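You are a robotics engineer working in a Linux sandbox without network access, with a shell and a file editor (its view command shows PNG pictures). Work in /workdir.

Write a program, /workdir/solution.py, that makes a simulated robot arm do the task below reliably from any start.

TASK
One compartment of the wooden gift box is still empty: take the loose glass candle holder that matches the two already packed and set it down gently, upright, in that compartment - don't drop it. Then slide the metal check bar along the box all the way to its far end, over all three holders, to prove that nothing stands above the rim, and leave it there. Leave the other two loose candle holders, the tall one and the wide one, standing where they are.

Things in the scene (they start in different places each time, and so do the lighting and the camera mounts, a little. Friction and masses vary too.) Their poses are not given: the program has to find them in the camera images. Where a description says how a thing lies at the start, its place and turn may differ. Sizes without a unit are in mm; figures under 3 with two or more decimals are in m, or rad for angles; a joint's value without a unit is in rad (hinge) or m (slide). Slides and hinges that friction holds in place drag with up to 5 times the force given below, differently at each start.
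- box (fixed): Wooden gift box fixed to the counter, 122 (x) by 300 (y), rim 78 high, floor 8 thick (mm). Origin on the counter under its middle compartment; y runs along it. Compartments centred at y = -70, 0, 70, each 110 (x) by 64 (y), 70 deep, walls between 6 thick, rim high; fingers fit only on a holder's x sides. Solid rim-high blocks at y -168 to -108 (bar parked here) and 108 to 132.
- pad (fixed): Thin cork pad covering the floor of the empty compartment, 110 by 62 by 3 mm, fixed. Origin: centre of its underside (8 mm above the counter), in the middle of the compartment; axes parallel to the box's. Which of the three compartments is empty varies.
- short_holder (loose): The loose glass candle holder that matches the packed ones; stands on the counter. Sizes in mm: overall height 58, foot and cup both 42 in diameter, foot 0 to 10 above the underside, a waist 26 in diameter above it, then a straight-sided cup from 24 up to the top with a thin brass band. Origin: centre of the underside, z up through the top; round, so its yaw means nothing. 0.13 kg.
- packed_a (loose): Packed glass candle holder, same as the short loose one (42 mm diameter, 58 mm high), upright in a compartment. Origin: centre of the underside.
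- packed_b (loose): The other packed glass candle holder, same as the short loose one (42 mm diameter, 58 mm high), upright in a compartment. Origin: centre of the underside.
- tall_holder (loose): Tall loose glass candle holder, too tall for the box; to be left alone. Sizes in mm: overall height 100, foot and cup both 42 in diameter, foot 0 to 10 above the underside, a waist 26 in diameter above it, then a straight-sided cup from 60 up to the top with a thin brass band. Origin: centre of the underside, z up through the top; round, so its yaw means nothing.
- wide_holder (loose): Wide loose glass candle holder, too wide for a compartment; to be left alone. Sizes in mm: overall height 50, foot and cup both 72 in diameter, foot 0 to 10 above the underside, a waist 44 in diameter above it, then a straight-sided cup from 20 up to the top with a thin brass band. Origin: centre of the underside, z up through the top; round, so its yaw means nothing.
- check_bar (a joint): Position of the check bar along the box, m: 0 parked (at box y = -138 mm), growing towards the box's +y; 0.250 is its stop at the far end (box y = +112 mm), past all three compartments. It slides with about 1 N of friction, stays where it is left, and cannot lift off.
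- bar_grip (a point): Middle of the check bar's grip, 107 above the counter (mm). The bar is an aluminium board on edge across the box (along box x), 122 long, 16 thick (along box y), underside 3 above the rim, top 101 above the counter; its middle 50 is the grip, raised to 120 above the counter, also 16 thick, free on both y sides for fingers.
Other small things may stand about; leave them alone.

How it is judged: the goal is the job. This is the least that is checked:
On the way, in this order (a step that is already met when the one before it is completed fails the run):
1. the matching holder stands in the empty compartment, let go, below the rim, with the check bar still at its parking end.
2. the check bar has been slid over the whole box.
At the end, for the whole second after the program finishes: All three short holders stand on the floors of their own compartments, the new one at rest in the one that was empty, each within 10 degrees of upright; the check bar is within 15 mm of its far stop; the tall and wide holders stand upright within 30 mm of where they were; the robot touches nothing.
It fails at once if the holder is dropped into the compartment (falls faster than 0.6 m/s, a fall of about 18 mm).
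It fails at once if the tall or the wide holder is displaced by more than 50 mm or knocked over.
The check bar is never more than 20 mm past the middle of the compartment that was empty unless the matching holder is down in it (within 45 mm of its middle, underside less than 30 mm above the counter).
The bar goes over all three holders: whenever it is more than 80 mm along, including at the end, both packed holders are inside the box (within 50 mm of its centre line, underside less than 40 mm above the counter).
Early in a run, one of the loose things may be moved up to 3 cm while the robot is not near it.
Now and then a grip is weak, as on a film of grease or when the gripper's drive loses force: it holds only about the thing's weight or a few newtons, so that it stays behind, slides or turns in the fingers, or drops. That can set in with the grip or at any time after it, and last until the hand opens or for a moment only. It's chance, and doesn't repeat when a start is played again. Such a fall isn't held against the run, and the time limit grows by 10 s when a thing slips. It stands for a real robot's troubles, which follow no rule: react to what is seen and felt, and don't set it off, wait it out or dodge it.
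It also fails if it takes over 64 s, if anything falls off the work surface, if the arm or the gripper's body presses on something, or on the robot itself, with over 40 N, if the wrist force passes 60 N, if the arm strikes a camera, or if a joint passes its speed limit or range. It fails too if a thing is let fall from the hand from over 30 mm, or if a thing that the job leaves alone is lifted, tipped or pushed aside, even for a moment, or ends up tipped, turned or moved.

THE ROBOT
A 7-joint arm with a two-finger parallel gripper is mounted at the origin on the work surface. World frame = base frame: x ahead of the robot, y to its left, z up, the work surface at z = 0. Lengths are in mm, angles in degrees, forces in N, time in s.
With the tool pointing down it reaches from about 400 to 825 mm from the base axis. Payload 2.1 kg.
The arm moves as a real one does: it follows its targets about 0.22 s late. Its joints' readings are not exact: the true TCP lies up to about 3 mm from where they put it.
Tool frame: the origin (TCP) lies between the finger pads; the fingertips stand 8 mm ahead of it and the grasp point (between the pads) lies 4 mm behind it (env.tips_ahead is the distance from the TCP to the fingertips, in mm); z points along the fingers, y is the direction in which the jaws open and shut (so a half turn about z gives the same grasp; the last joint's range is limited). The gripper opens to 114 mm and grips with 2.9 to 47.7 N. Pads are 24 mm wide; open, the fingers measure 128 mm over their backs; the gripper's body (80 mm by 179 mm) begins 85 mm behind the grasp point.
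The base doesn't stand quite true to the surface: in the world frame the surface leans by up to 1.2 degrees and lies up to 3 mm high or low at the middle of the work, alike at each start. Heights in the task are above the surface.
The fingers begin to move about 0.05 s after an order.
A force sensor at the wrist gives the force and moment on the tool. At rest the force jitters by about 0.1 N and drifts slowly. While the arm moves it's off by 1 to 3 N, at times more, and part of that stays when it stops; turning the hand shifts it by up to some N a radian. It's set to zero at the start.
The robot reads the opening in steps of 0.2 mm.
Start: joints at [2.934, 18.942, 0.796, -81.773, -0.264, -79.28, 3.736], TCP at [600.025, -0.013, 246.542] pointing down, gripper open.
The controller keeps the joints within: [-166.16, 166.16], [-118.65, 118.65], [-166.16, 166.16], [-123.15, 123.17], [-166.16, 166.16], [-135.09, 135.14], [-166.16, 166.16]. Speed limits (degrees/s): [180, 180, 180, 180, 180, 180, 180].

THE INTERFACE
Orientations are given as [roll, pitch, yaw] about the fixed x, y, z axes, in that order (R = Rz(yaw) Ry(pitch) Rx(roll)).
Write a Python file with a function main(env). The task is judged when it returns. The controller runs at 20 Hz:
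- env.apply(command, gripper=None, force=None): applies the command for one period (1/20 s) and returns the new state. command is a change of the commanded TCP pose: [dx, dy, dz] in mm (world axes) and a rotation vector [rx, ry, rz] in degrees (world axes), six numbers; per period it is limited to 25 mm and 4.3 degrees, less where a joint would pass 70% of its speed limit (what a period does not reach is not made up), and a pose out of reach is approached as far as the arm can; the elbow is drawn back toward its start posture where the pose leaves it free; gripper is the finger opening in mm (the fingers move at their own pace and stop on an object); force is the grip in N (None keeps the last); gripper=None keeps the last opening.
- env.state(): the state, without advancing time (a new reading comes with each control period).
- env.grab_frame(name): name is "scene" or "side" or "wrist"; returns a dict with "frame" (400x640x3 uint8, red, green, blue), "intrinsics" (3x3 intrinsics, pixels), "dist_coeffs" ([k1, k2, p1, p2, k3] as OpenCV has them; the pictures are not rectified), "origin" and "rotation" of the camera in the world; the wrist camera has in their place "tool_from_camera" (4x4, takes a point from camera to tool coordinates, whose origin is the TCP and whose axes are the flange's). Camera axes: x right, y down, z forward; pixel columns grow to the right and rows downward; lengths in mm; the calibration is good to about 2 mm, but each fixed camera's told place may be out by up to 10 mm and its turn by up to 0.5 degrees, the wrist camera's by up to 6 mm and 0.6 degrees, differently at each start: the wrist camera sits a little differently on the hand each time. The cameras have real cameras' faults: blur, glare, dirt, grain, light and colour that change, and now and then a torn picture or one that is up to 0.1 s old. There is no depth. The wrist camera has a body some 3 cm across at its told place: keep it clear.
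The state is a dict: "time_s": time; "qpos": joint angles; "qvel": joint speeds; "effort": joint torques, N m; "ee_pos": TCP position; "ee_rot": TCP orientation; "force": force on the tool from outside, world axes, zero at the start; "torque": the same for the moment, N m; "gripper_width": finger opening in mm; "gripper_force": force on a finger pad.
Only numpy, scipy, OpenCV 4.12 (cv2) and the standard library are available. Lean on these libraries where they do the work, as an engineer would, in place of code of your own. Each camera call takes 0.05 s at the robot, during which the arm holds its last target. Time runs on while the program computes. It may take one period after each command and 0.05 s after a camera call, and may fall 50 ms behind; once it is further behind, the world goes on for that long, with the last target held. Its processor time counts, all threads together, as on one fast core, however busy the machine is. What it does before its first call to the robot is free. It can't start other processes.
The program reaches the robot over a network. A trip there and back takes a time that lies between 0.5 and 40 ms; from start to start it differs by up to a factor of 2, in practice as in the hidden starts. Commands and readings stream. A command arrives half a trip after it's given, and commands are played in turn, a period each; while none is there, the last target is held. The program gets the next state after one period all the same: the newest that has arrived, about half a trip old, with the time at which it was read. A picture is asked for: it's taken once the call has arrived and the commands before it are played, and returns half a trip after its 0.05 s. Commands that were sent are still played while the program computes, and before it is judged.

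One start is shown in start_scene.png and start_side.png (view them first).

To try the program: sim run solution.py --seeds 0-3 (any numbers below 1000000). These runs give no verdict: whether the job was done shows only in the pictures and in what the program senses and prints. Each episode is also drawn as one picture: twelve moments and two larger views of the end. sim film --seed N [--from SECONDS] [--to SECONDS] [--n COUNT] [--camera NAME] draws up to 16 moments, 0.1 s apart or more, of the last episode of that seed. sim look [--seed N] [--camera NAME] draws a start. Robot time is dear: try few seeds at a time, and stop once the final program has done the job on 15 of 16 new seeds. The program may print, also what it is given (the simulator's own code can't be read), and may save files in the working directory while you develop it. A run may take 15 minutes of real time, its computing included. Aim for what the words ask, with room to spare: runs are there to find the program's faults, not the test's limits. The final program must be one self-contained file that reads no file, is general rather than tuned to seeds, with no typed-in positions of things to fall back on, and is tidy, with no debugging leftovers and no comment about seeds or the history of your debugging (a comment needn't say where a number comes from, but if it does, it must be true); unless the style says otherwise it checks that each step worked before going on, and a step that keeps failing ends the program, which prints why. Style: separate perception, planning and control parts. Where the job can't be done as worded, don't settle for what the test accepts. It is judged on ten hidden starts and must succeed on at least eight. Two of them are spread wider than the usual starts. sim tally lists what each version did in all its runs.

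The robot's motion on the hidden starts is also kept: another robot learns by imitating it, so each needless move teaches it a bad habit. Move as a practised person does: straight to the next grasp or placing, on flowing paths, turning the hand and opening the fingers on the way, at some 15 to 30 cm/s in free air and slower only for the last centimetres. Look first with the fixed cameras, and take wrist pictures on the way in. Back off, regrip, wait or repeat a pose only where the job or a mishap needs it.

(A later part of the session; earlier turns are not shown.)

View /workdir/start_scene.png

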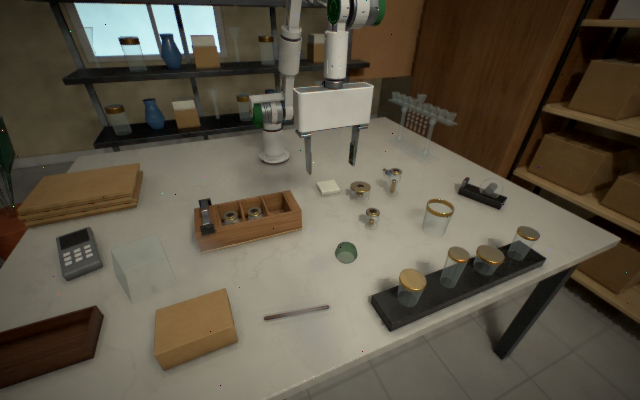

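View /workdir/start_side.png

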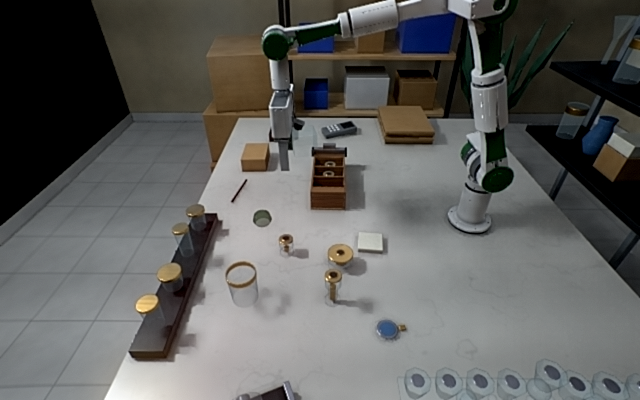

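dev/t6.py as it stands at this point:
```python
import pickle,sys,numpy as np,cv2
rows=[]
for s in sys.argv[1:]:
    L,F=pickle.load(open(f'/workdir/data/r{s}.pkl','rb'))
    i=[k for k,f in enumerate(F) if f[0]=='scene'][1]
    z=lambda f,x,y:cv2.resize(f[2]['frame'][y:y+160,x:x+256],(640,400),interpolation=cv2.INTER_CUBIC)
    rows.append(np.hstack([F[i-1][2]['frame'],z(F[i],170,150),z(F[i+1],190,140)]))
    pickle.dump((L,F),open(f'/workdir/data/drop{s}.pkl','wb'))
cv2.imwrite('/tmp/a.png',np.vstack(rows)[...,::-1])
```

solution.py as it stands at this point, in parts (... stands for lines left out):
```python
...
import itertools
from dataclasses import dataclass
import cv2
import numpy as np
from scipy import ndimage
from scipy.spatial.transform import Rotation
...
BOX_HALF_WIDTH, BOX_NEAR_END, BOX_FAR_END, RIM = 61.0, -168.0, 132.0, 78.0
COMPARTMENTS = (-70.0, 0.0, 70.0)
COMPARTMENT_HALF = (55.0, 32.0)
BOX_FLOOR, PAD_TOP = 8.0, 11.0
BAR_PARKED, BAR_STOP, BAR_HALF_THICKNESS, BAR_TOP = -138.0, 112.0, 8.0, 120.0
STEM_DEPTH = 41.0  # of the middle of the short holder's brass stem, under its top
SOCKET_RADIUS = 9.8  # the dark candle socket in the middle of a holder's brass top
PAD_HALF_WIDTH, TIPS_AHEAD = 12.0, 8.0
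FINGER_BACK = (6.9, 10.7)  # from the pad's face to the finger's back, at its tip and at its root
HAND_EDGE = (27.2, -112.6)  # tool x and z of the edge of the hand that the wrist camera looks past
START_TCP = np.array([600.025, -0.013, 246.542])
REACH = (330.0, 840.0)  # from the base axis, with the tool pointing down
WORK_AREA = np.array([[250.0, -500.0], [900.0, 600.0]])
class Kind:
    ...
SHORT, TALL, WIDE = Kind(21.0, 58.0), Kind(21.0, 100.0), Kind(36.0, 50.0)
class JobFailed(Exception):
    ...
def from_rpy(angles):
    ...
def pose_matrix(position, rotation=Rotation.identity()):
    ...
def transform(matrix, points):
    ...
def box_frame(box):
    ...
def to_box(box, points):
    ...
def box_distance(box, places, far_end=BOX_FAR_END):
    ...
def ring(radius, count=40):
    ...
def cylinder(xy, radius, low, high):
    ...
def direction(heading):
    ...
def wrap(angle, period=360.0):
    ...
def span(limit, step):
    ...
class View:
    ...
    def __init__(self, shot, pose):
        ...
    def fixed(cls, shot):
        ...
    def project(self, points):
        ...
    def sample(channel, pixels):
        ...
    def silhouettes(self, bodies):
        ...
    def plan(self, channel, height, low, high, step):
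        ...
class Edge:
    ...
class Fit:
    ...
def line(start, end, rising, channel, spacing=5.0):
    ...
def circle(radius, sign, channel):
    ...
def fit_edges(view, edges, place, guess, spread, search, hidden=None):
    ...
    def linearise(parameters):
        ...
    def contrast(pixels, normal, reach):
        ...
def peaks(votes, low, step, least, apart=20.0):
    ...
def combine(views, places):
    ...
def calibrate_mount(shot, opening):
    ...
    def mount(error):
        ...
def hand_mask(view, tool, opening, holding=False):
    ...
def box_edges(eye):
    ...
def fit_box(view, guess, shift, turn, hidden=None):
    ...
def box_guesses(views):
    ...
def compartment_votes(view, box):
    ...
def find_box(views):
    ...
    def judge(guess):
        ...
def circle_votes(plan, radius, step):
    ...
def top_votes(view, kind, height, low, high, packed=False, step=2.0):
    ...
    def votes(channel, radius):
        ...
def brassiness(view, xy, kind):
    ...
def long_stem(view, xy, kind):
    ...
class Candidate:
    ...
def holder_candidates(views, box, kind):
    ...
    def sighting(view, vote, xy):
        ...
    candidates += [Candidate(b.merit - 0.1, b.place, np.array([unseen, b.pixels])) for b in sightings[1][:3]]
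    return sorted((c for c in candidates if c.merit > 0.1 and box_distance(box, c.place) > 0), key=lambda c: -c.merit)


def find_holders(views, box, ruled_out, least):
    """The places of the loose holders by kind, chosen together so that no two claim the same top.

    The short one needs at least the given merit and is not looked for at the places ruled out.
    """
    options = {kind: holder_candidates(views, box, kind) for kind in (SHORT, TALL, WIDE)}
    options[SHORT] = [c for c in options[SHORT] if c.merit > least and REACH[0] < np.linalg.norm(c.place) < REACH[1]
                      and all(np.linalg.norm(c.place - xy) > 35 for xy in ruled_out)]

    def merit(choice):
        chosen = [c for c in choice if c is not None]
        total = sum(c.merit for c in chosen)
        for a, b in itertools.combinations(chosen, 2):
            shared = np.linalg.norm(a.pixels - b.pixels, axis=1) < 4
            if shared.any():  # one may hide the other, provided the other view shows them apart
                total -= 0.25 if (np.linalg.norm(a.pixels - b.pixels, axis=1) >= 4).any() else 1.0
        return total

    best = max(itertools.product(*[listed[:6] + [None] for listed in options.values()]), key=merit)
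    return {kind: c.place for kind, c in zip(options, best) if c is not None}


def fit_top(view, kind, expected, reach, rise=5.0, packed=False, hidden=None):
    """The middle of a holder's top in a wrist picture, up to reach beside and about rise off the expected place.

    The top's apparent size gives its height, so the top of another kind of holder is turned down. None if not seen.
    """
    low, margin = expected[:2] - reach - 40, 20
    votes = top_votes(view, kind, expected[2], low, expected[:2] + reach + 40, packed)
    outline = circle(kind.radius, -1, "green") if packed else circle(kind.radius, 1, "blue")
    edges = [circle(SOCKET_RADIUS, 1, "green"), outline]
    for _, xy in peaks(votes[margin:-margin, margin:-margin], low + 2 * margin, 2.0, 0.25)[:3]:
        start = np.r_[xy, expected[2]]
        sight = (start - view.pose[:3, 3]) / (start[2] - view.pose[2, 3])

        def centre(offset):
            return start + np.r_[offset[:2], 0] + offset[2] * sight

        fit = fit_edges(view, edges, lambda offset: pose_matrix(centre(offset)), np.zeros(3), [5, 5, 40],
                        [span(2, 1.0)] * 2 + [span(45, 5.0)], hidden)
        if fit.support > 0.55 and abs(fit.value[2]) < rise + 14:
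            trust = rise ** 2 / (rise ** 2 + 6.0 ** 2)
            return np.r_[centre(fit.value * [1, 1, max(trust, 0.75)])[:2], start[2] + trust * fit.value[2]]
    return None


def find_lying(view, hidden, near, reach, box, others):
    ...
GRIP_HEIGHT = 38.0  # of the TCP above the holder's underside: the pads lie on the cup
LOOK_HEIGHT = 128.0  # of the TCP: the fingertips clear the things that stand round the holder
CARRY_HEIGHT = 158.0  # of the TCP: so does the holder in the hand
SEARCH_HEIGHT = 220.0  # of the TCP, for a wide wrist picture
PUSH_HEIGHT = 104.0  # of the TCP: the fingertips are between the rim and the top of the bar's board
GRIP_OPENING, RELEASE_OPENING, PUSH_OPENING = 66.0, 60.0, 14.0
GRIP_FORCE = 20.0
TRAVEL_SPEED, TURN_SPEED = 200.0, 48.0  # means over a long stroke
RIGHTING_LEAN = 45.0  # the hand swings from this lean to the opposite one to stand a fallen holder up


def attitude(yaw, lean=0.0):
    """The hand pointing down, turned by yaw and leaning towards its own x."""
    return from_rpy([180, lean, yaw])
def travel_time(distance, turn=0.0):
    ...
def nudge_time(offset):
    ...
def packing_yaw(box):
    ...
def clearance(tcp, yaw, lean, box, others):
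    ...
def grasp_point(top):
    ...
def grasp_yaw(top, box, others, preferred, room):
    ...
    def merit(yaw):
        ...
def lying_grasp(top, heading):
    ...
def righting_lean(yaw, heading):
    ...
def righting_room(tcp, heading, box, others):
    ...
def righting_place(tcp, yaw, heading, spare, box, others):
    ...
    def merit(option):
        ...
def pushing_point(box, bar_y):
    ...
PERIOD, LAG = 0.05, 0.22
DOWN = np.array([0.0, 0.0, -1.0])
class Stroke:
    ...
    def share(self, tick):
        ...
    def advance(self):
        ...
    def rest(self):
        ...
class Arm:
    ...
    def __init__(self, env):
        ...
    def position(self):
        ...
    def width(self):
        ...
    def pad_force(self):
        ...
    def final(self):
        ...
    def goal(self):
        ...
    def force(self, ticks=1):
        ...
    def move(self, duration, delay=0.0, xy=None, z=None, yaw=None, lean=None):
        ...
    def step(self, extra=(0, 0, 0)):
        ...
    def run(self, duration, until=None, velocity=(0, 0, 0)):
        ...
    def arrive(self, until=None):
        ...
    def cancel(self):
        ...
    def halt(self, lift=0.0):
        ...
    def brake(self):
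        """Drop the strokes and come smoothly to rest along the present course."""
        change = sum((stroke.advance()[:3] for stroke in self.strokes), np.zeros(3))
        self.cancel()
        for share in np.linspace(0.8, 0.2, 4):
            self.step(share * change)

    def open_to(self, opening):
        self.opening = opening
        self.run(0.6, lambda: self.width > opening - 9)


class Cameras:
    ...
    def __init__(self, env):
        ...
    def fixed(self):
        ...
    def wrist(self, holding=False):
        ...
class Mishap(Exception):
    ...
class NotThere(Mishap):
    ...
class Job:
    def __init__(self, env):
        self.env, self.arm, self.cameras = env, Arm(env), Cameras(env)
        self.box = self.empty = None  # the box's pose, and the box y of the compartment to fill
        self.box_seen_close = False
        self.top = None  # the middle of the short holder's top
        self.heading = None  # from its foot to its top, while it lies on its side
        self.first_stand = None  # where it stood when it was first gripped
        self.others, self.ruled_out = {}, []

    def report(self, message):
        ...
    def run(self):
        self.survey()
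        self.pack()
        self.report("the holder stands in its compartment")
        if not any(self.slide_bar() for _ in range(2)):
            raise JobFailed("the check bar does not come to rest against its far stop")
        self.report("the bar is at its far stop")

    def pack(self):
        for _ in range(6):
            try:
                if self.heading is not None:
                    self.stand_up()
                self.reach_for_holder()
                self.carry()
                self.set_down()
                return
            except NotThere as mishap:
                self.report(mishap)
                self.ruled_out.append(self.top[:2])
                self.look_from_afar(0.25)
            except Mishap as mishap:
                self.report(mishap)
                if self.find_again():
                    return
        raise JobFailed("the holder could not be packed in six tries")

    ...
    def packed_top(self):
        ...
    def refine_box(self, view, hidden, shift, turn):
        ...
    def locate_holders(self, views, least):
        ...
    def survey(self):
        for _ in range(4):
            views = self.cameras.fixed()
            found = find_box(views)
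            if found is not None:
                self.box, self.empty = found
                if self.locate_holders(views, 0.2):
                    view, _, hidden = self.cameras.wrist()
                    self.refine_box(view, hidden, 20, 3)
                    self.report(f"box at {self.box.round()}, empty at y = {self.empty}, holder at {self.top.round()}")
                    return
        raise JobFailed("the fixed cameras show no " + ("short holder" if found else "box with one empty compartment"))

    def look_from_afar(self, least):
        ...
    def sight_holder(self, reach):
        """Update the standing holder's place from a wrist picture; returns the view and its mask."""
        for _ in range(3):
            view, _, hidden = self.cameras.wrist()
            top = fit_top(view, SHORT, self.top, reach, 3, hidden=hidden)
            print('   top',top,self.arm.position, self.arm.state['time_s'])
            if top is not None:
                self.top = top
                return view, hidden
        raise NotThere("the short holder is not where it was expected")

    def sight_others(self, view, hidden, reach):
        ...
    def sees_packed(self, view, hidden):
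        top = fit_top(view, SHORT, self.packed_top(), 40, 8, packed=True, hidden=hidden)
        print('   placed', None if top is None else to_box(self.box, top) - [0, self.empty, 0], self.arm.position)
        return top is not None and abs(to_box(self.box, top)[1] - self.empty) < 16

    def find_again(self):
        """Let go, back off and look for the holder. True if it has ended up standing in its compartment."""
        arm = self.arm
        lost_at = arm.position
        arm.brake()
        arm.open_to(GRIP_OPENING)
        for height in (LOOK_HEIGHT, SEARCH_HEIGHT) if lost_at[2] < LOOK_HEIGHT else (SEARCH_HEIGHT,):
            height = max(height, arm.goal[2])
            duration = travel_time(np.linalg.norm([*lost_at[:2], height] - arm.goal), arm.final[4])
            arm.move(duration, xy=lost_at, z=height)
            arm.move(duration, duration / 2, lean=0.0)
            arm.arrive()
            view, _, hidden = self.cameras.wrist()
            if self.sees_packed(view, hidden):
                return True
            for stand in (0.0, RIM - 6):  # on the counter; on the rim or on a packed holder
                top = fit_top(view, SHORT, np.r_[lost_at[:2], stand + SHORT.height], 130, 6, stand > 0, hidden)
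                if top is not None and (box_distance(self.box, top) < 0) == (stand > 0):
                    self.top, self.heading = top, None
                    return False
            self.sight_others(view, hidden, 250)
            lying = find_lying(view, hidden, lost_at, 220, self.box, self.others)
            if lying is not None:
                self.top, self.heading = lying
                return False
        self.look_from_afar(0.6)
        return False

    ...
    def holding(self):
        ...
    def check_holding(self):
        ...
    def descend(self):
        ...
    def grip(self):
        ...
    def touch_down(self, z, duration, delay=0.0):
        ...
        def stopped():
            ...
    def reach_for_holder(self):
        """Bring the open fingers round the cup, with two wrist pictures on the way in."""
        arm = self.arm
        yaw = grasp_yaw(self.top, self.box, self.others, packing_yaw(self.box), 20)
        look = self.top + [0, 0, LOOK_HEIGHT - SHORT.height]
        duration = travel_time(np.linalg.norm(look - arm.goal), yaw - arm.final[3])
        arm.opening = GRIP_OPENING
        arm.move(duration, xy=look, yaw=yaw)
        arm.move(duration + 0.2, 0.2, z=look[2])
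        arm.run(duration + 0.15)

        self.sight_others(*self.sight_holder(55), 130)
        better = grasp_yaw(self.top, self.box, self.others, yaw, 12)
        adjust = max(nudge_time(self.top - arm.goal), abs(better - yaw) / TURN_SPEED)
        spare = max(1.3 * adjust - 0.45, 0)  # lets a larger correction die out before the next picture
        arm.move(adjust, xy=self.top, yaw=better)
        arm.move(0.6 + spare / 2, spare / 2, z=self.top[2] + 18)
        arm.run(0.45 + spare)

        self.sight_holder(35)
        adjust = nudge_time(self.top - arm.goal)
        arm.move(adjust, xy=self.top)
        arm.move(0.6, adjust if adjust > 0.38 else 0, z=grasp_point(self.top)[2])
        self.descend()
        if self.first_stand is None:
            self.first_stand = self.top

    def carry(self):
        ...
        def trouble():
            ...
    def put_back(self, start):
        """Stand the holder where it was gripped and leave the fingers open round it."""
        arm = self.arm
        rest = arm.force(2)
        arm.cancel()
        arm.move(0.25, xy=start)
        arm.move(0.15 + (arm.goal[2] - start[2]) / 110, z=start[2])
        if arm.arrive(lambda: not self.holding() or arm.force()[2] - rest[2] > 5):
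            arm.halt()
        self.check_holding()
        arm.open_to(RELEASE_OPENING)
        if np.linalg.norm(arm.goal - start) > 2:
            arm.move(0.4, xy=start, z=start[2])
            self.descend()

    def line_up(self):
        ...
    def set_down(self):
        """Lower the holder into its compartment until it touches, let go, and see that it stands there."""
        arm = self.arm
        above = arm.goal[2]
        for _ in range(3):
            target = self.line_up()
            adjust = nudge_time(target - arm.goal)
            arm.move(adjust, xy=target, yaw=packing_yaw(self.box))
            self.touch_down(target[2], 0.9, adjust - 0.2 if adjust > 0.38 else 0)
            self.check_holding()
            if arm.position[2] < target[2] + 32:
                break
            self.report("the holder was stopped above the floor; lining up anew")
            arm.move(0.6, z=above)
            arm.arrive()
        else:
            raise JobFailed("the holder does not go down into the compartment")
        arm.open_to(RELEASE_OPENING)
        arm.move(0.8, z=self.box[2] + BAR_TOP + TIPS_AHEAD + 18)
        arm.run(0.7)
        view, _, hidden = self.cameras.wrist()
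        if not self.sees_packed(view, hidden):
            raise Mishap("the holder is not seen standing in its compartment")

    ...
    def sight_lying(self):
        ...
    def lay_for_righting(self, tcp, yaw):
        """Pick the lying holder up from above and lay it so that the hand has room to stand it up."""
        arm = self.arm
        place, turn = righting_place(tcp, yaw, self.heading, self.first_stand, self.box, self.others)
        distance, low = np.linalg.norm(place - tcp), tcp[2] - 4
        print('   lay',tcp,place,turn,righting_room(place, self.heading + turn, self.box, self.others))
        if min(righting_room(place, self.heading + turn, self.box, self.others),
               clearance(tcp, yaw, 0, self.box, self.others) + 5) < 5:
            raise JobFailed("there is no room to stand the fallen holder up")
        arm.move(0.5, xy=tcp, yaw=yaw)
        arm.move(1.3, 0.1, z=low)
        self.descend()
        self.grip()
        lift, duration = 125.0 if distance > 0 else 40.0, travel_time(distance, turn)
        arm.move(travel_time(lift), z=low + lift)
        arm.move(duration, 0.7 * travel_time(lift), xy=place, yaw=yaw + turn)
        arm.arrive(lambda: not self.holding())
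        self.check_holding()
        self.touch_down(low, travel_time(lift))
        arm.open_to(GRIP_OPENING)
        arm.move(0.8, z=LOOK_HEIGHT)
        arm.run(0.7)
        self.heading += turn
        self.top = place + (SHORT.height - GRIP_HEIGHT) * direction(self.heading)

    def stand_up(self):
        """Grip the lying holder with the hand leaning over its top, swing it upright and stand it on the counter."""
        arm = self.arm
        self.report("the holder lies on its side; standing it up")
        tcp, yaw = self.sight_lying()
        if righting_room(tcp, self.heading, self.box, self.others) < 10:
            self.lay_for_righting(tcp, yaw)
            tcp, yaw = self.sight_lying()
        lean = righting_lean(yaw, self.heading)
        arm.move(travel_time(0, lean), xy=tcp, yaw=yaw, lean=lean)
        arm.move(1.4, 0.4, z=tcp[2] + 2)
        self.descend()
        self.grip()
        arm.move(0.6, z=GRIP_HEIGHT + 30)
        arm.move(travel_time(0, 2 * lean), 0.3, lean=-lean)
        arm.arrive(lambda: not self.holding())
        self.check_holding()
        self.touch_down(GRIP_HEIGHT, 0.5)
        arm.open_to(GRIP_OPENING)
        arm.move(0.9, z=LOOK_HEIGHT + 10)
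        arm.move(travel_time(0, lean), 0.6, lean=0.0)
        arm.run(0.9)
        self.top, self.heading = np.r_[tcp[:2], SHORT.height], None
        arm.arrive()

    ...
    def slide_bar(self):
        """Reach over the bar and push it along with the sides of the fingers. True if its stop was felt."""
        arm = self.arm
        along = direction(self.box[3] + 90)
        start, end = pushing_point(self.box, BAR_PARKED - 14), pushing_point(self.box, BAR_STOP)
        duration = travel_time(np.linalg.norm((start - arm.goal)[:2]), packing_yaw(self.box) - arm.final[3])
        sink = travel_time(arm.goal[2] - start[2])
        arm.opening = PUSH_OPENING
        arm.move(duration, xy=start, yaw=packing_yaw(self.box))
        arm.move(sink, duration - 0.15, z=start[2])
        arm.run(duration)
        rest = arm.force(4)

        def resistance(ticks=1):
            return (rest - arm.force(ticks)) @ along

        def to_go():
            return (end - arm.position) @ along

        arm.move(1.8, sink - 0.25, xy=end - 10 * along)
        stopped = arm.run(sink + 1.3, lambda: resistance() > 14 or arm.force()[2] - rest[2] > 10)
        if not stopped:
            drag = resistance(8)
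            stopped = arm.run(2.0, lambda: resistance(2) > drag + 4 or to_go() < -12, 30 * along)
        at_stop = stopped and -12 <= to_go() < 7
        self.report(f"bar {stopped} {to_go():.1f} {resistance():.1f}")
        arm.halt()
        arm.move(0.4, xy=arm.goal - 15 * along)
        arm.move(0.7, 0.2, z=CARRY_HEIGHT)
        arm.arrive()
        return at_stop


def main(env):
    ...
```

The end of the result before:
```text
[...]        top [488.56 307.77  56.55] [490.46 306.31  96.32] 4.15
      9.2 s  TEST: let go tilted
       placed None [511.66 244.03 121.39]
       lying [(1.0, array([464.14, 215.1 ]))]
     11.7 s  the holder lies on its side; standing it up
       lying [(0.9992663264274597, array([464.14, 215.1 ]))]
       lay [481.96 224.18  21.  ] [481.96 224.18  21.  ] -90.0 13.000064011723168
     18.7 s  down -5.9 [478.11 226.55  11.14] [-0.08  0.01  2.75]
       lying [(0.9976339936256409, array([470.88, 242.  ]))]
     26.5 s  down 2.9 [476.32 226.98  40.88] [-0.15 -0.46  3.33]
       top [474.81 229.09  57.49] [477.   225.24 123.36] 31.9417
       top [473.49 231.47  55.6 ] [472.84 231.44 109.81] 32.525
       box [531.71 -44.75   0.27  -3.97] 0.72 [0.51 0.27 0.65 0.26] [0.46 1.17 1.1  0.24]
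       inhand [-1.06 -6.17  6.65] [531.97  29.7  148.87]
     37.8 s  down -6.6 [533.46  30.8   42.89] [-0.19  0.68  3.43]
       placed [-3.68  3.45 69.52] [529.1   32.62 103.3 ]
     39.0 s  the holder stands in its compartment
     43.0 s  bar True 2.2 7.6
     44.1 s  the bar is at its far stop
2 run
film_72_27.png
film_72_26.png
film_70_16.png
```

```bash
cd /workdir; python - <<'E'
import pickle,numpy as np,cv2
W=lambda s:[f for f in pickle.load(open(f'data/r{s}.pkl','rb'))[1]]
a,b,c=W(16),W(26),W(27);w=lambda F:[f[2]['frame'] for f in F if f[0]=='wrist']
z=cv2.resize([f for f in a if f[0]=='side'][-1][2]['frame'][170:370,170:490],(640,400))
ims=[w(a)[-2],w(a)[-1],z,w(b)[-2],w(b)[-1],w(c)[4],w(c)[5],w(c)[7],w(c)[8]]
cv2.imwrite('/tmp/a.png',np.vstack([np.hstack(ims[i:i+3]) for i in(0,3,6)])[...,::-1])
E
sim film --seed 27 --from 13 --to 31 --n 16 --camera scene
```

View /tmp/a.png

```text
picture: /workdir/pics/part_0_27.png
```

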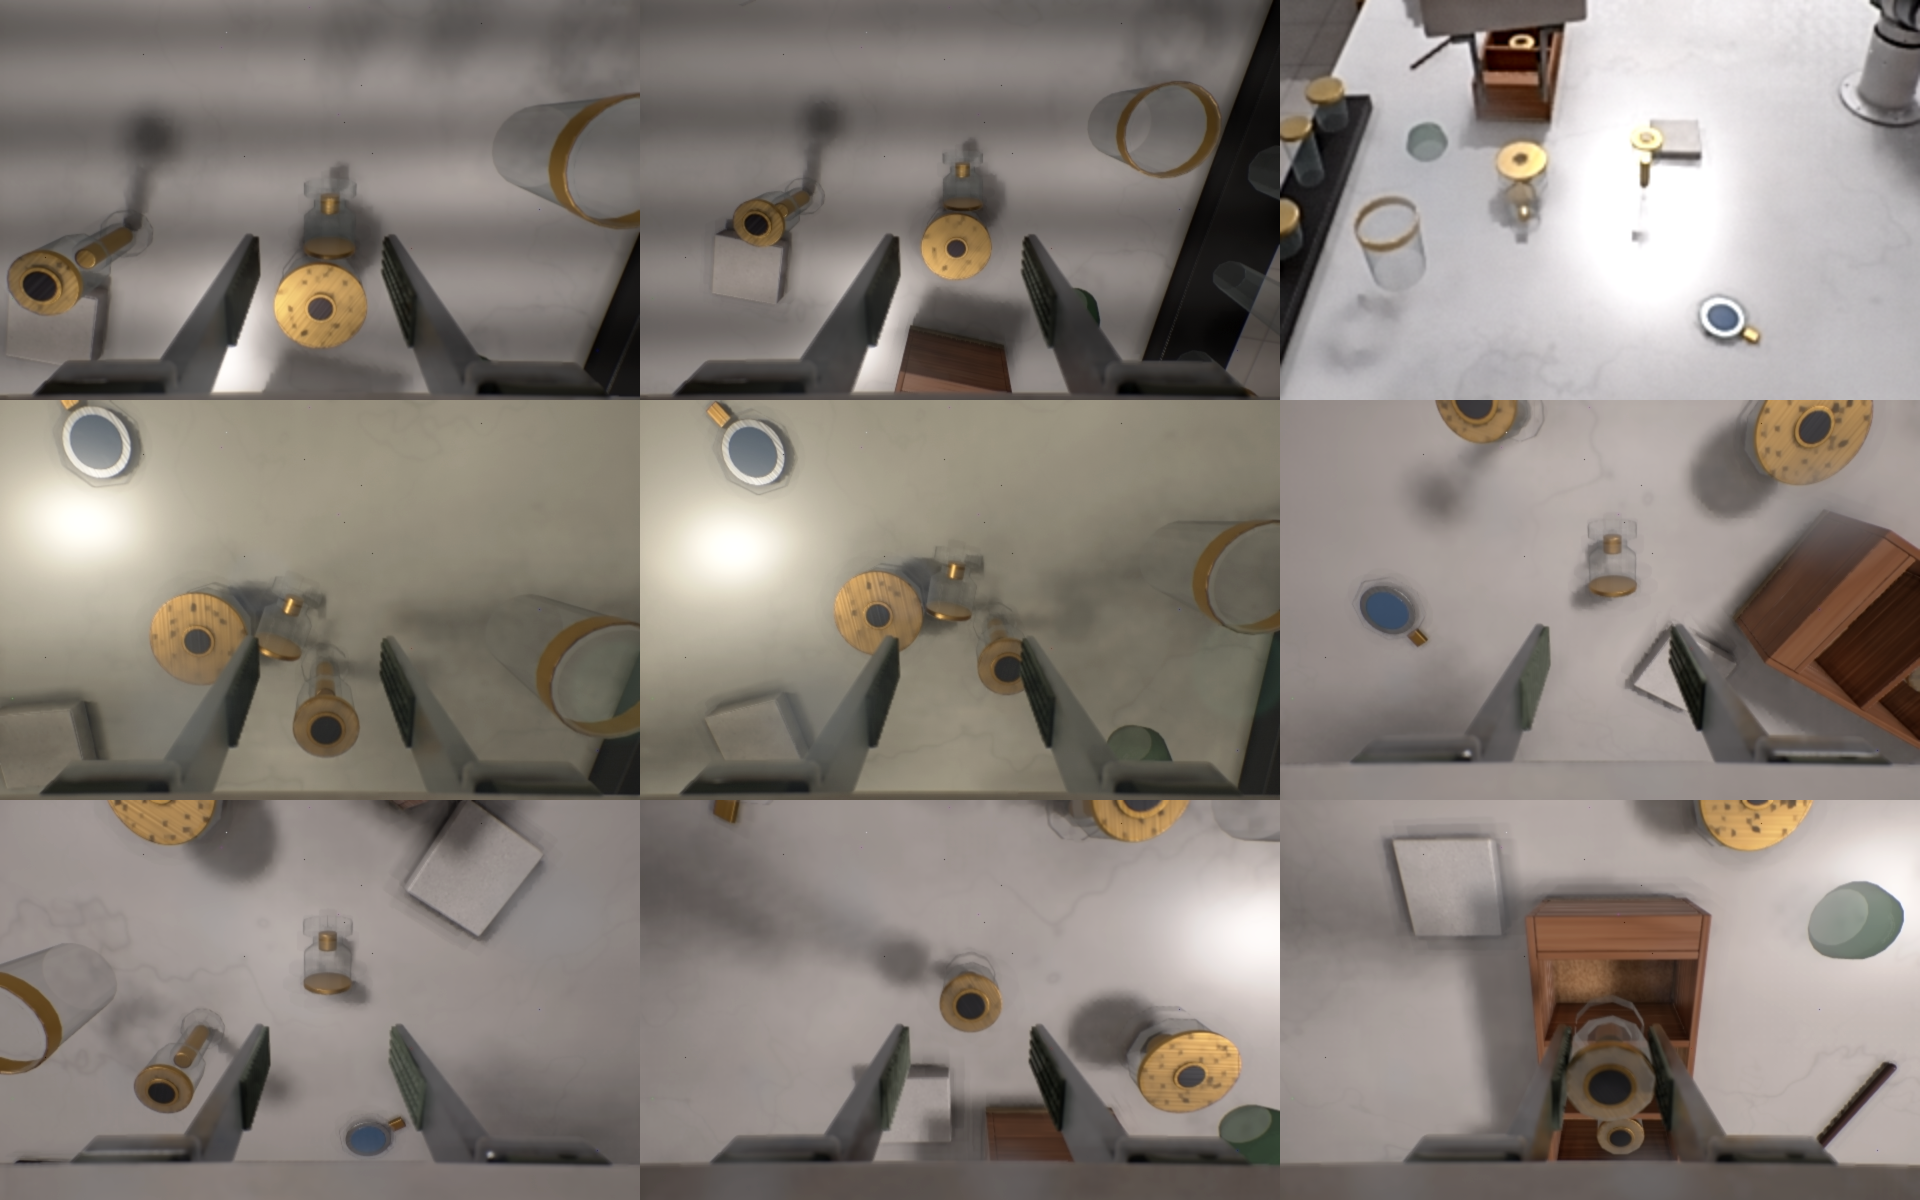

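```bash
cd /workdir; python - <<'E'
s=open('solution.py').read()
def rep(a,b):
    global s
    assert s.count(a)==1,a
    s=s.replace(a,b)
rep('''    def open_to(''','''    def settle(self):
        """Come to rest in free air; if the robot has cut commands short, take up the count from where it is."""
        self.arrive()
        self.run(2 * PERIOD)
        if np.linalg.norm(self.position - self.goal) > 3.5:
            self.commanded[:4] = [*self.position, self.state["ee_rot"][2]]

    def open_to(''')
rep('''        for height in (LOOK_HEIGHT, SEARCH_HEIGHT) if lost_at[2] < LOOK_HEIGHT else (SEARCH_HEIGHT,):''','''        for height in (CARRY_HEIGHT, SEARCH_HEIGHT) if lost_at[2] < LOOK_HEIGHT else (SEARCH_HEIGHT,):''')
rep('''            arm.move(duration, duration / 2, lean=0.0)
            arm.arrive()
''','''            if arm.final[4]:
                arm.move(duration, duration / 2, lean=0.0)
            arm.settle()
''')
rep('            if arm.final[4]:','            if abs(arm.final[4]) > 1:')
rep('''                self.ruled_out.append(self.top[:2])
''','''                self.doubted.append(self.top[:2])
                self.arm.move(0.5, z=max(CARRY_HEIGHT, self.arm.goal[2]))
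                self.arm.settle()
''')
s=s.replace('ruled_out','doubted')
rep('''and is not looked for at the places ruled out.''','''and loses some at each doubted place.''')
rep('''    options[SHORT] = [c for c in options[SHORT] if c.merit > least and REACH[0] < np.linalg.norm(c.place) < REACH[1]
                      and all(np.linalg.norm(c.place - xy) > 35 for xy in doubted)]
''','''    for c in options[SHORT]:
        c.merit -= 0.45 * sum(np.linalg.norm(c.place - xy) < 35 for xy in doubted)
    options[SHORT] = [c for c in options[SHORT] if c.merit > least and REACH[0] < np.linalg.norm(c.place) < REACH[1]]
''')
rep('''        self.descend()
        if self.first_stand is None:
            self.first_stand = self.top
''','''        self.descend()
''')
rep('''                self.top = top
                return view, hidden
''','''                self.top = top
                self.first_stand = top if self.first_stand is None else self.first_stand
                return view, hidden
''')
rep('# where it stood when it was first gripped','# where the wrist camera first saw it standing')
open('solution.py','w').write(s)
E
cat > dev/t10.py <<'E'
import sys;sys.path.insert(0,'/workdir')
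import solution as S
from solution import *
import pickle,time
np.set_printoptions(precision=2,suppress=True,linewidth=200)
fe=S.fit_edges;rec=[]
def spy(*a,**k): r=fe(*a,**k);rec.append(r);return r
S.fit_edges=spy
for s in list(range(2,8))+list(range(14,30)):
    if s in(16,26,27):continue
    L,F=pickle.load(open(f'/workdir/data/r{s}.pkl','rb'));m=calibrate_mount(F[2][2],113.6);o=[f'{s} cal {rec[-1].support:.2f}']
    for n,b,f,a in F[3:]:
        if n!='wrist':continue
        t=time.process_time();tool=pose_matrix(b['ee_pos'],from_rpy(b['ee_rot']));v=View(f,tool@m);w=b['gripper_width'];h=hand_mask(v,tool,w);rec.clear();p=b['ee_pos']
        if w>63: k='top';r=fit_top(v,SHORT,np.r_[p[:2],58],55,3,hidden=h)
        elif w>50: k='PLACED';r=fit_top(v,SHORT,np.r_[p[:2],69],40,8,True,h)
        else: k='hand';r=fit_top(v,SHORT,p+[0,0,14],20,18,True)
        o.append(f'{k} '+(f'{rec[-1].support:.2f} {rec[-1].value[2]:+.0f}' if rec else '')+('' if r is not None else ' NONE'))
    print(' | '.join(o),'%.0fms'%((time.process_time()-t)*1e3))
L,F=pickle.load(open('/workdir/data/r13.pkl','rb'));im=np.full((600,1800,3),255,'u1')
for j,s in enumerate((13,21)):
  L,F=pickle.load(open(f'/workdir/data/r{s}.pkl','rb'));t=np.array([x[2]['time_s'] for x in L]);p=np.array([x[2]['ee_pos'] for x in L]);v=np.linalg.norm(np.diff(p,axis=0),axis=1)/np.maximum(np.diff(t),.03)
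  for y,c in((v,(0,0,255)),(p[1:,2],(255,0,0))): cv2.polylines(im,[np.c_[t[1:]*75,295+300*j-y*.7].astype('i4')],False,c,1)
  for y in(0,150,300):cv2.line(im,(0,int(295+300*j-y*.7)),(1800,int(295+300*j-y*.7)),(190,190,190))
cv2.imwrite('/tmp/a.png',im)
E
OMP_NUM_THREADS=1 python dev/t10.py
```

View /tmp/a.png

```text
2 cal 0.78 | top 0.84 -1 | top 0.80 +3 | hand 0.69 +7 | PLACED 0.95 -2 8ms
3 cal 0.74 | top 0.80 +1 | top 0.78 +3 | hand 0.62 +10 | PLACED 0.89 -2 10ms
4 cal 0.72 | top 0.85 +2 | top 0.86 +5 | top 0.86 -0 | top 0.84 -0 | top 0.88 +1 | top 0.85 -1 | top 0.85 -1 | top 0.88 +5 | hand 0.85 +7 | PLACED 0.90 -6 9ms
5 cal 0.77 | top 0.78 -1 | top 0.79 +2 | hand 0.71 +6 | PLACED 0.86 +0 8ms
6 cal 0.76 | top 0.84 -4 | top 0.85 +4 | hand 0.57 +9 | PLACED 0.96 -4 8ms
7 cal 0.49 | top 0.85 +1 | top 0.85 +3 | hand 0.59 +12 | PLACED 0.94 -0 8ms
14 cal 0.82 | top 0.71 +2 | top 0.72 +6 | hand 0.82 +5 | PLACED 1.00 +8 9ms
15 cal 0.73 | top 0.81 -1 | top 0.81 +8 | hand 0.79 +7 | PLACED 1.00 -3 8ms
17 cal 0.58 | top 0.75 -7 | top 0.78 +2 | hand 0.72 +4 | PLACED 0.96 -7 8ms
18 cal 0.60 | top 0.85 +1 | top 0.85 -6 | hand 0.97 +9 | PLACED 0.90 -4 8ms
19 cal 0.65 | top 0.82 +4 | top 0.82 -3 | hand 0.88 +8 | PLACED 0.99 -2 8ms
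20 cal 0.71 | top 0.80 +6 | top 0.74 +8 | hand 0.91 +4 | PLACED 0.95 +3 8ms
21 cal 0.82 | top 0.81 -4 | top 0.81 +3 | hand 0.61 +9 | PLACED 0.95 -1 9ms
22 cal 0.57 | top 0.81 -4 | top 0.82 -5 | hand 0.74 +7 | PLACED 0.94 -6 9ms
23 cal 0.66 | top 0.78 +3 | top 0.82 +9 | hand 0.88 +3 | PLACED 0.96 +5 8ms
24 cal 0.76 | top 0.82 +4 | top 0.86 +3 | hand 0.75 +4 | PLACED 0.89 -5 9ms
25 cal 0.57 | top 0.81 -0 | top 0.78 -3 | hand 0.70 +7 | PLACED 0.95 -5 8ms
28 cal 0.61 | top 0.00 +0 NONE | top 0.00 +0 NONE | top 0.00 +0 NONE | top 0.00 +0 NONE | top 0.38 -4 NONE | top 0.76 +7 | top 0.78 +9 | hand 0.82 +2 | PLACED 0.97 +9 9ms
29 cal 0.85 | top 0.81 +3 | top 0.80 -2 | hand 0.76 +8 | PLACED 0.91 -5 8ms
```

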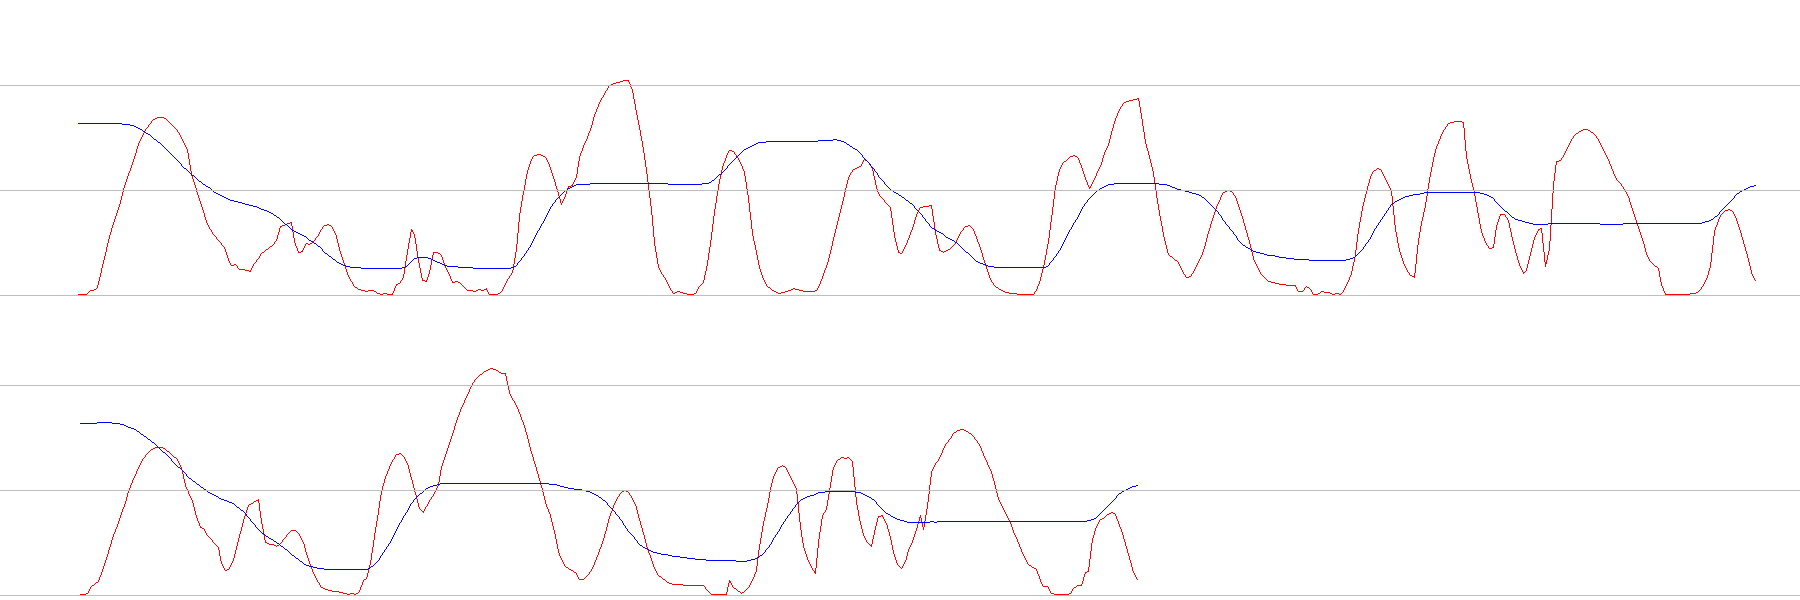

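```bash
cd /workdir; python - <<'E'
import re
s=open('solution.py').read()
def rep(a,b):
    global s
    assert s.count(a)==1,a
    s=s.replace(a,b)
s=re.sub(r"(?m)^ *print\('   .*\n","",s)
s=re.sub(r'(?m)^ *self.report\(f"(down|bar) .*\n',"",s)
rep('TURN_SPEED = 200.0','TURN_SPEED = 180.0')
rep('fit.support > 0.55 and','fit.support > 0.5 and')
rep('''        arm.run(0.7)
        view, _, hidden = self.cameras.wrist()
        if not self.sees''','''        arm.run(0.55)
        view, _, hidden = self.cameras.wrist()
        if not self.sees''')
rep('self.packed_top(), 40, 8, packed','self.packed_top(), 40, 12, packed')
rep('''        arm.run(0.9)
        self.top, self.heading = np.r_[tcp[:2], SHORT.height], None
        arm.arrive()
''','''        arm.settle()
        self.top, self.heading = np.r_[tcp[:2], SHORT.height], None
''')
rep('''        self.report(f"box at {self.box.round()}, empty at y = {self.empty}, holder at {self.top.round()}")''' [8:],'''self.report(f"box at {self.box[:2].round()}, turned {self.box[3]:.0f}, empty at y = "
                                f"{self.empty:.0f}; holder at {self.top[:2].round()}")''')
rep('''        at_stop = stopped and -12 <= to_go() < 7
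''','''        at_stop = stopped and -12 <= to_go() < 7
        self.report(f"the push has ended {-to_go():+.0f} mm from where the stop was expected")
''')
rep('''        self.report("the holder stands in its compartment")
''','''        self.report("the holder stands in its compartment")
''')
rep('''        return top is not None and abs(to_box(self.box, top)[1] - self.empty) < 16
''','''        if top is None:
            return False
        x, y, _ = to_box(self.box, top) - [0, self.empty, 0]
        self.report(f"a holder's top is seen ({x:+.0f}, {y:+.0f}) mm from the middle of the compartment")
        return abs(y) < 16
''')
open('solution.py','w').write(s)
E
awk 'length>120{print FILENAME": "FNR}' solution.py; wc -l solution.py; sed -n '1,135p' solution.py; sed -n '/^class Cameras/,/def sight_lying/p' solution.py
```

```text
1145 solution.py
"""Pack the matching candle holder into the gift box, then slide the check bar over all three.

Lengths are in mm, angles in degrees, forces in N and times in s.
The parts are: geometry, perception, planning, control, and the job that ties them together.
"""
import itertools
from dataclasses import dataclass

import cv2
import numpy as np
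from scipy import ndimage
from scipy.spatial.transform import Rotation

cv2.setNumThreads(1)

# ======================================================================================
# Geometry
# ======================================================================================

BOX_HALF_WIDTH, BOX_NEAR_END, BOX_FAR_END, RIM = 61.0, -168.0, 132.0, 78.0
COMPARTMENTS = (-70.0, 0.0, 70.0)
COMPARTMENT_HALF = (55.0, 32.0)
BOX_FLOOR, PAD_TOP = 8.0, 11.0
BAR_PARKED, BAR_STOP, BAR_HALF_THICKNESS, BAR_TOP = -138.0, 112.0, 8.0, 120.0
STEM_DEPTH = 41.0  # of the middle of the short holder's brass stem, under its top
SOCKET_RADIUS = 9.8  # the dark candle socket in the middle of a holder's brass top

PAD_HALF_WIDTH, TIPS_AHEAD = 12.0, 8.0
FINGER_BACK = (6.9, 10.7)  # from the pad's face to the finger's back, at its tip and at its root
HAND_EDGE = (27.2, -112.6)  # tool x and z of the edge of the hand that the wrist camera looks past
START_TCP = np.array([600.025, -0.013, 246.542])
REACH = (330.0, 840.0)  # from the base axis, with the tool pointing down
WORK_AREA = np.array([[250.0, -500.0], [900.0, 600.0]])


@dataclass(frozen=True)
class Kind:
    radius: float
    height: float


SHORT, TALL, WIDE = Kind(21.0, 58.0), Kind(21.0, 100.0), Kind(36.0, 50.0)


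class JobFailed(Exception):
    """A step keeps failing; the message says why."""


def from_rpy(angles):
    return Rotation.from_euler("xyz", angles, degrees=True)


def pose_matrix(position, rotation=Rotation.identity()):
    matrix = np.eye(4)
    matrix[:3, :3], matrix[:3, 3] = rotation.as_matrix(), position
    return matrix


def transform(matrix, points):
    return np.asarray(points, float) @ matrix[:3, :3].T + matrix[:3, 3]


def box_frame(box):
    """The frame of a box given as (x, y, z, yaw)."""
    return pose_matrix(box[:3], from_rpy([0, 0, box[3]]))


def to_box(box, points):
    return transform(np.linalg.inv(box_frame(box)), points)


def box_distance(box, places, far_end=BOX_FAR_END):
    """How far places are outside the box's footprint, taken as far as box y = far_end; negative inside it."""
    x, y = from_rpy([0, 0, box[3]]).as_matrix()[:2, :2].T @ (np.asarray(places)[..., :2] - box[:2]).T
    return np.max([np.abs(x) - BOX_HALF_WIDTH, y - far_end, BOX_NEAR_END - y], axis=0)


def ring(radius, count=40):
    angles = np.linspace(0, 2 * np.pi, count, endpoint=False)
    return radius * np.stack([np.cos(angles), np.sin(angles), np.zeros(count)], 1)


def cylinder(xy, radius, low, high):
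    return np.vstack([ring(radius) + [*xy, z] for z in (low, high)])


def direction(heading):
    return np.array([np.cos(np.radians(heading)), np.sin(np.radians(heading)), 0.0])


def wrap(angle, period=360.0):
    return (angle + period / 2) % period - period / 2


def span(limit, step):
    return step * np.arange(-(limit // step), limit // step + 1)


# ======================================================================================
# Perception: pictures and the fitting of edge models to them
# ======================================================================================

class View:
    """An undistorted picture, as log-brightness channels, and the pose of its camera."""

    def __init__(self, shot, pose):
        self.pose, self.intrinsics = pose, np.asarray(shot["intrinsics"], float)
        self.projection = self.intrinsics @ np.linalg.inv(pose)[:3]
        maps = cv2.initUndistortRectifyMap(self.intrinsics, np.asarray(shot["dist_coeffs"], float), None,
                                           self.intrinsics, shot["frame"].shape[1::-1], cv2.CV_16SC2)
        image = cv2.remap(shot["frame"], *maps, cv2.INTER_LINEAR, borderMode=cv2.BORDER_REPLICATE)
        levels = np.log(cv2.GaussianBlur(image.astype(np.float32), (0, 0), 0.7) + 8.0)
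        self.red, self.green, self.blue = cv2.split(levels)
        self.warmth = self.red - self.blue

    @classmethod
    def fixed(cls, shot):
        return cls(shot, pose_matrix(shot["origin"], from_rpy(shot["rotation"])))

    def project(self, points):
        rays = transform(self.projection, points)
        return rays[..., :2] / np.maximum(rays[..., 2:], 1.0)

    @staticmethod
    def sample(channel, pixels):
        """Values at an (n, m, 2) array of pixels; NaN outside the picture."""
        return cv2.remap(channel, pixels.astype(np.float32), None, cv2.INTER_LINEAR, borderValue=np.nan)

    def silhouettes(self, bodies):
        """A mask of the pixels that convex bodies, each given as points, cover."""
        mask = np.zeros_like(self.red)
        for body in bodies:
            pixels = np.clip(self.project(body), -5000, 5000).astype(np.int32)
            cv2.fillConvexPoly(mask, cv2.convexHull(pixels), 1.0)
        return mask
class Cameras:
    """Takes pictures and gives them their poses in the world."""

    def __init__(self, env):
        self.env, self.mount = env, None

    def fixed(self):
        return [View.fixed(self.env.grab_frame(name)) for name in ("scene", "side")]

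    def wrist(self, holding=False):
        """A wrist view, the tool's pose when it was taken, and the mask of what the hand hides."""
        before = self.env.state()
        shot = self.env.grab_frame("wrist")
        after = self.env.state()
        shares = [0.7, 0.3]  # the picture is taken early in the call
        tool = pose_matrix(np.average([before["ee_pos"], after["ee_pos"]], axis=0, weights=shares),
                           from_rpy([before["ee_rot"], after["ee_rot"]]).mean(shares))
        if self.mount is None:
            self.mount = calibrate_mount(shot, before["gripper_width"])
        view = View(shot, tool @ self.mount)
        return view, tool, hand_mask(view, tool, before["gripper_width"], holding)


# ======================================================================================
# The job
# ======================================================================================

class Mishap(Exception):
    """A step has not worked, but the job can go on after a fresh look."""


class NotThere(Mishap):
    """The wrist camera does not confirm what the fixed cameras took for the short holder."""


class Job:
    def __init__(self, env):
        self.env, self.arm, self.cameras = env, Arm(env), Cameras(env)
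        self.box = self.empty = None  # the box's pose, and the box y of the compartment to fill
        self.box_seen_close = False
        self.top = None  # the middle of the short holder's top
        self.heading = None  # from its foot to its top, while it lies on its side
        self.first_stand = None  # where the wrist camera first saw it standing
        self.others, self.doubted = {}, []

    def report(self, message):
        print(f"{self.env.state()['time_s']:5.1f} s  {message}")

    def run(self):
        self.survey()
        self.pack()
        self.report("the holder stands in its compartment")
        if not any(self.slide_bar() for _ in range(2)):
            raise JobFailed("the check bar does not come to rest against its far stop")
        self.report("the bar is at its far stop")

    def pack(self):
        for _ in range(6):
            try:
                if self.heading is not None:
                    self.stand_up()
                self.reach_for_holder()
                self.carry()
                self.set_down()
                return
            except NotThere as mishap:
                self.report(mishap)
                self.doubted.append(self.top[:2])
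                self.arm.move(0.5, z=max(CARRY_HEIGHT, self.arm.goal[2]))
                self.arm.settle()
                self.look_from_afar(0.25)
            except Mishap as mishap:
                self.report(mishap)
                if self.find_again():
                    return
        raise JobFailed("the holder could not be packed in six tries")

    # ---- Looking

    def packed_top(self):
        """Where the holder's top belongs."""
        return transform(box_frame(self.box), [0, self.empty, PAD_TOP + SHORT.height])

    def refine_box(self, view, hidden, shift, turn):
        fit = fit_box(view, self.box, shift, turn, hidden)
        good = fit.support > 0.48 and fit.error[:2].max() < 1.5
        if good:
            self.box, self.box_seen_close = fit.value, True
        return good

    def locate_holders(self, views, least):
        places = find_holders(views, self.box, self.doubted, least)
        if SHORT not in places:
            return False
        self.top, self.heading = np.r_[places.pop(SHORT), SHORT.height], None
        self.others.update(places)
        return True

    def survey(self):
        for _ in range(4):
            views = self.cameras.fixed()
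            found = find_box(views)
            if found is not None:
                self.box, self.empty = found
                if self.locate_holders(views, 0.2):
                    view, _, hidden = self.cameras.wrist()
                    self.refine_box(view, hidden, 20, 3)
                    self.report(f"box at {self.box[:2].round()}, turned {self.box[3]:.0f}, empty at y = "
                                f"{self.empty:.0f}; holder at {self.top[:2].round()}")
                    return
        raise JobFailed("the fixed cameras show no " + ("short holder" if found else "box with one empty compartment"))

    def look_from_afar(self, least):
        if not any(self.locate_holders(self.cameras.fixed(), least) for _ in range(2)):
            raise JobFailed("the short holder is not to be seen anywhere that it could be gripped")

    def sight_holder(self, reach):
        """Update the standing holder's place from a wrist picture; returns the view and its mask."""
        for _ in range(3):
            view, _, hidden = self.cameras.wrist()
            top = fit_top(view, SHORT, self.top, reach, 3, hidden=hidden)
            if top is not None:
                self.top = top
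                self.first_stand = top if self.first_stand is None else self.first_stand
                return view, hidden
        raise NotThere("the short holder is not where it was expected")

    def sight_others(self, view, hidden, reach):
        for kind, place in self.others.items():
            if np.linalg.norm(place - self.arm.position[:2]) < reach:
                top = fit_top(view, kind, np.r_[place, kind.height], 40, hidden=hidden)
                self.others[kind] = place if top is None else top[:2]

    def sees_packed(self, view, hidden):
        top = fit_top(view, SHORT, self.packed_top(), 40, 12, packed=True, hidden=hidden)
        if top is None:
            return False
        x, y, _ = to_box(self.box, top) - [0, self.empty, 0]
        self.report(f"a holder's top is seen ({x:+.0f}, {y:+.0f}) mm from the middle of the compartment")
        return abs(y) < 16

    def find_again(self):
        """Let go, back off and look for the holder. True if it has ended up standing in its compartment."""
        arm = self.arm
        lost_at = arm.position
        arm.brake()
        arm.open_to(GRIP_OPENING)
        for height in (CARRY_HEIGHT, SEARCH_HEIGHT) if lost_at[2] < LOOK_HEIGHT else (SEARCH_HEIGHT,):
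            height = max(height, arm.goal[2])
            duration = travel_time(np.linalg.norm([*lost_at[:2], height] - arm.goal), arm.final[4])
            arm.move(duration, xy=lost_at, z=height)
            if abs(arm.final[4]) > 1:
                arm.move(duration, duration / 2, lean=0.0)
            arm.settle()
            view, _, hidden = self.cameras.wrist()
            if self.sees_packed(view, hidden):
                return True
            for stand in (0.0, RIM - 6):  # on the counter; on the rim or on a packed holder
                top = fit_top(view, SHORT, np.r_[lost_at[:2], stand + SHORT.height], 130, 6, stand > 0, hidden)
                if top is not None and (box_distance(self.box, top) < 0) == (stand > 0):
                    self.top, self.heading = top, None
                    return False
            self.sight_others(view, hidden, 250)
            lying = find_lying(view, hidden, lost_at, 220, self.box, self.others)
            if lying is not None:
                self.top, self.heading = lying
                return False
        self.look_from_afar(0.6)
        return False

    # ---- Handling the holder

    def holding(self):
        return abs(self.arm.width - 2 * SHORT.radius) < 4

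    def check_holding(self):
        if not self.holding():
            raise Mishap("the holder has slipped out of the hand")

    def descend(self):
        """Play out a move down with open fingers, giving up if they meet something."""
        arm = self.arm
        rest = arm.force(4)
        if arm.arrive(lambda: arm.force(2)[2] - rest[2] > 6):
            arm.halt()
            arm.arrive()
            raise Mishap("the fingers met something on the way down")

    def grip(self):
        self.arm.opening = 0.0
        self.arm.run(0.7, lambda: self.arm.pad_force > 0.6 * GRIP_FORCE)
        if not self.holding():
            raise Mishap("the fingers closed without the holder")

    def touch_down(self, z, duration, delay=0.0):
        """Lower the TCP towards z, the last millimetres slowly, until the holder is felt to rest."""
        arm = self.arm
        rest = arm.force(4)

        def stopped():
            return arm.force()[2] - rest[2] > 2.5 or not self.holding()

        arm.move(duration, delay, z=z + 9)
        if not arm.run(delay + duration - PERIOD, stopped):
            arm.run(1.6, stopped, 13 * DOWN)
        arm.halt(lift=0.5)
        arm.run(0.15)

    def reach_for_holder(self):
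        """Bring the open fingers round the cup, with two wrist pictures on the way in."""
        arm = self.arm
        yaw = grasp_yaw(self.top, self.box, self.others, packing_yaw(self.box), 20)
        look = self.top + [0, 0, LOOK_HEIGHT - SHORT.height]
        duration = travel_time(np.linalg.norm(look - arm.goal), yaw - arm.final[3])
        arm.opening = GRIP_OPENING
        arm.move(duration, xy=look, yaw=yaw)
        arm.move(duration + 0.2, 0.2, z=look[2])
        arm.run(duration + 0.15)

        self.sight_others(*self.sight_holder(55), 130)
        better = grasp_yaw(self.top, self.box, self.others, yaw, 12)
        adjust = max(nudge_time(self.top - arm.goal), abs(better - yaw) / TURN_SPEED)
        spare = max(1.3 * adjust - 0.45, 0)  # lets a larger correction die out before the next picture
        arm.move(adjust, xy=self.top, yaw=better)
        arm.move(0.6 + spare / 2, spare / 2, z=self.top[2] + 18)
        arm.run(0.45 + spare)

        self.sight_holder(35)
        adjust = nudge_time(self.top - arm.goal)
        arm.move(adjust, xy=self.top)
        arm.move(0.6, adjust if adjust > 0.38 else 0, z=grasp_point(self.top)[2])
        self.descend()

    def carry(self):
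        """Grip the holder and bring it over its compartment in one arc. A grip that gives way early is renewed."""
        arm = self.arm
        start, slot, yaw = arm.goal, self.packed_top(), packing_yaw(self.box)

        def trouble():
            near_start = np.linalg.norm(arm.commanded[:2] - start[:2]) < 25
            return not self.holding() or (near_start and arm.pad_force < 0.4 * GRIP_FORCE)

        for _ in range(4):
            self.grip()
            duration = travel_time(np.linalg.norm((slot - start)[:2]), yaw - arm.final[3])
            arm.move(0.95, z=max(CARRY_HEIGHT, start[2] + 55))
            arm.move(duration, 0.55, xy=slot, yaw=yaw)
            arm.move(0.7, duration + 0.2, z=self.box[2] + RIM + 28 + GRIP_HEIGHT)
            if not arm.run(duration + 0.7, trouble):
                return
            self.check_holding()
            self.report("the grip is weak; gripping anew")
            self.put_back(start)
        raise Mishap("the grip stays weak")

    def put_back(self, start):
        """Stand the holder where it was gripped and leave the fingers open round it."""
        arm = self.arm
        rest = arm.force(2)
        arm.cancel()
        arm.move(0.25, xy=start)
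        arm.move(0.15 + (arm.goal[2] - start[2]) / 110, z=start[2])
        if arm.arrive(lambda: not self.holding() or arm.force()[2] - rest[2] > 5):
            arm.halt()
        self.check_holding()
        arm.open_to(RELEASE_OPENING)
        if np.linalg.norm(arm.goal - start) > 2:
            arm.move(0.4, xy=start, z=start[2])
            self.descend()

    def line_up(self):
        """The TCP position that puts the holder, as it sits in the hand, on the middle of the compartment's floor."""
        for _ in range(3):
            view, tool, hidden = self.cameras.wrist(holding=True)
            if self.refine_box(view, hidden, 16, 2):
                break
        if not self.box_seen_close:
            raise JobFailed("the wrist camera cannot make out the compartment")
        gripped = transform(tool, [0, 0, GRIP_HEIGHT - SHORT.height])
        top = fit_top(view, SHORT, gripped + 6 * DOWN, 20, 18, packed=True)
        top = gripped if top is None else np.r_[top[:2], min(top[2], gripped[2])]
        return self.packed_top() - (top - tool[:3, 3])

    def set_down(self):
        """Lower the holder into its compartment until it touches, let go, and see that it stands there."""
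        arm = self.arm
        above = arm.goal[2]
        for _ in range(3):
            target = self.line_up()
            adjust = nudge_time(target - arm.goal)
            arm.move(adjust, xy=target, yaw=packing_yaw(self.box))
            self.touch_down(target[2], 0.9, adjust - 0.2 if adjust > 0.38 else 0)
            self.check_holding()
            if arm.position[2] < target[2] + 32:
                break
            self.report("the holder was stopped above the floor; lining up anew")
            arm.move(0.6, z=above)
            arm.arrive()
        else:
            raise JobFailed("the holder does not go down into the compartment")
        arm.open_to(RELEASE_OPENING)
        arm.move(0.8, z=self.box[2] + BAR_TOP + TIPS_AHEAD + 18)
        arm.run(0.55)
        view, _, hidden = self.cameras.wrist()
        if not self.sees_packed(view, hidden):
            raise Mishap("the holder is not seen standing in its compartment")

    # ---- Standing up a holder that has fallen over

    def sight_lying(self):
```

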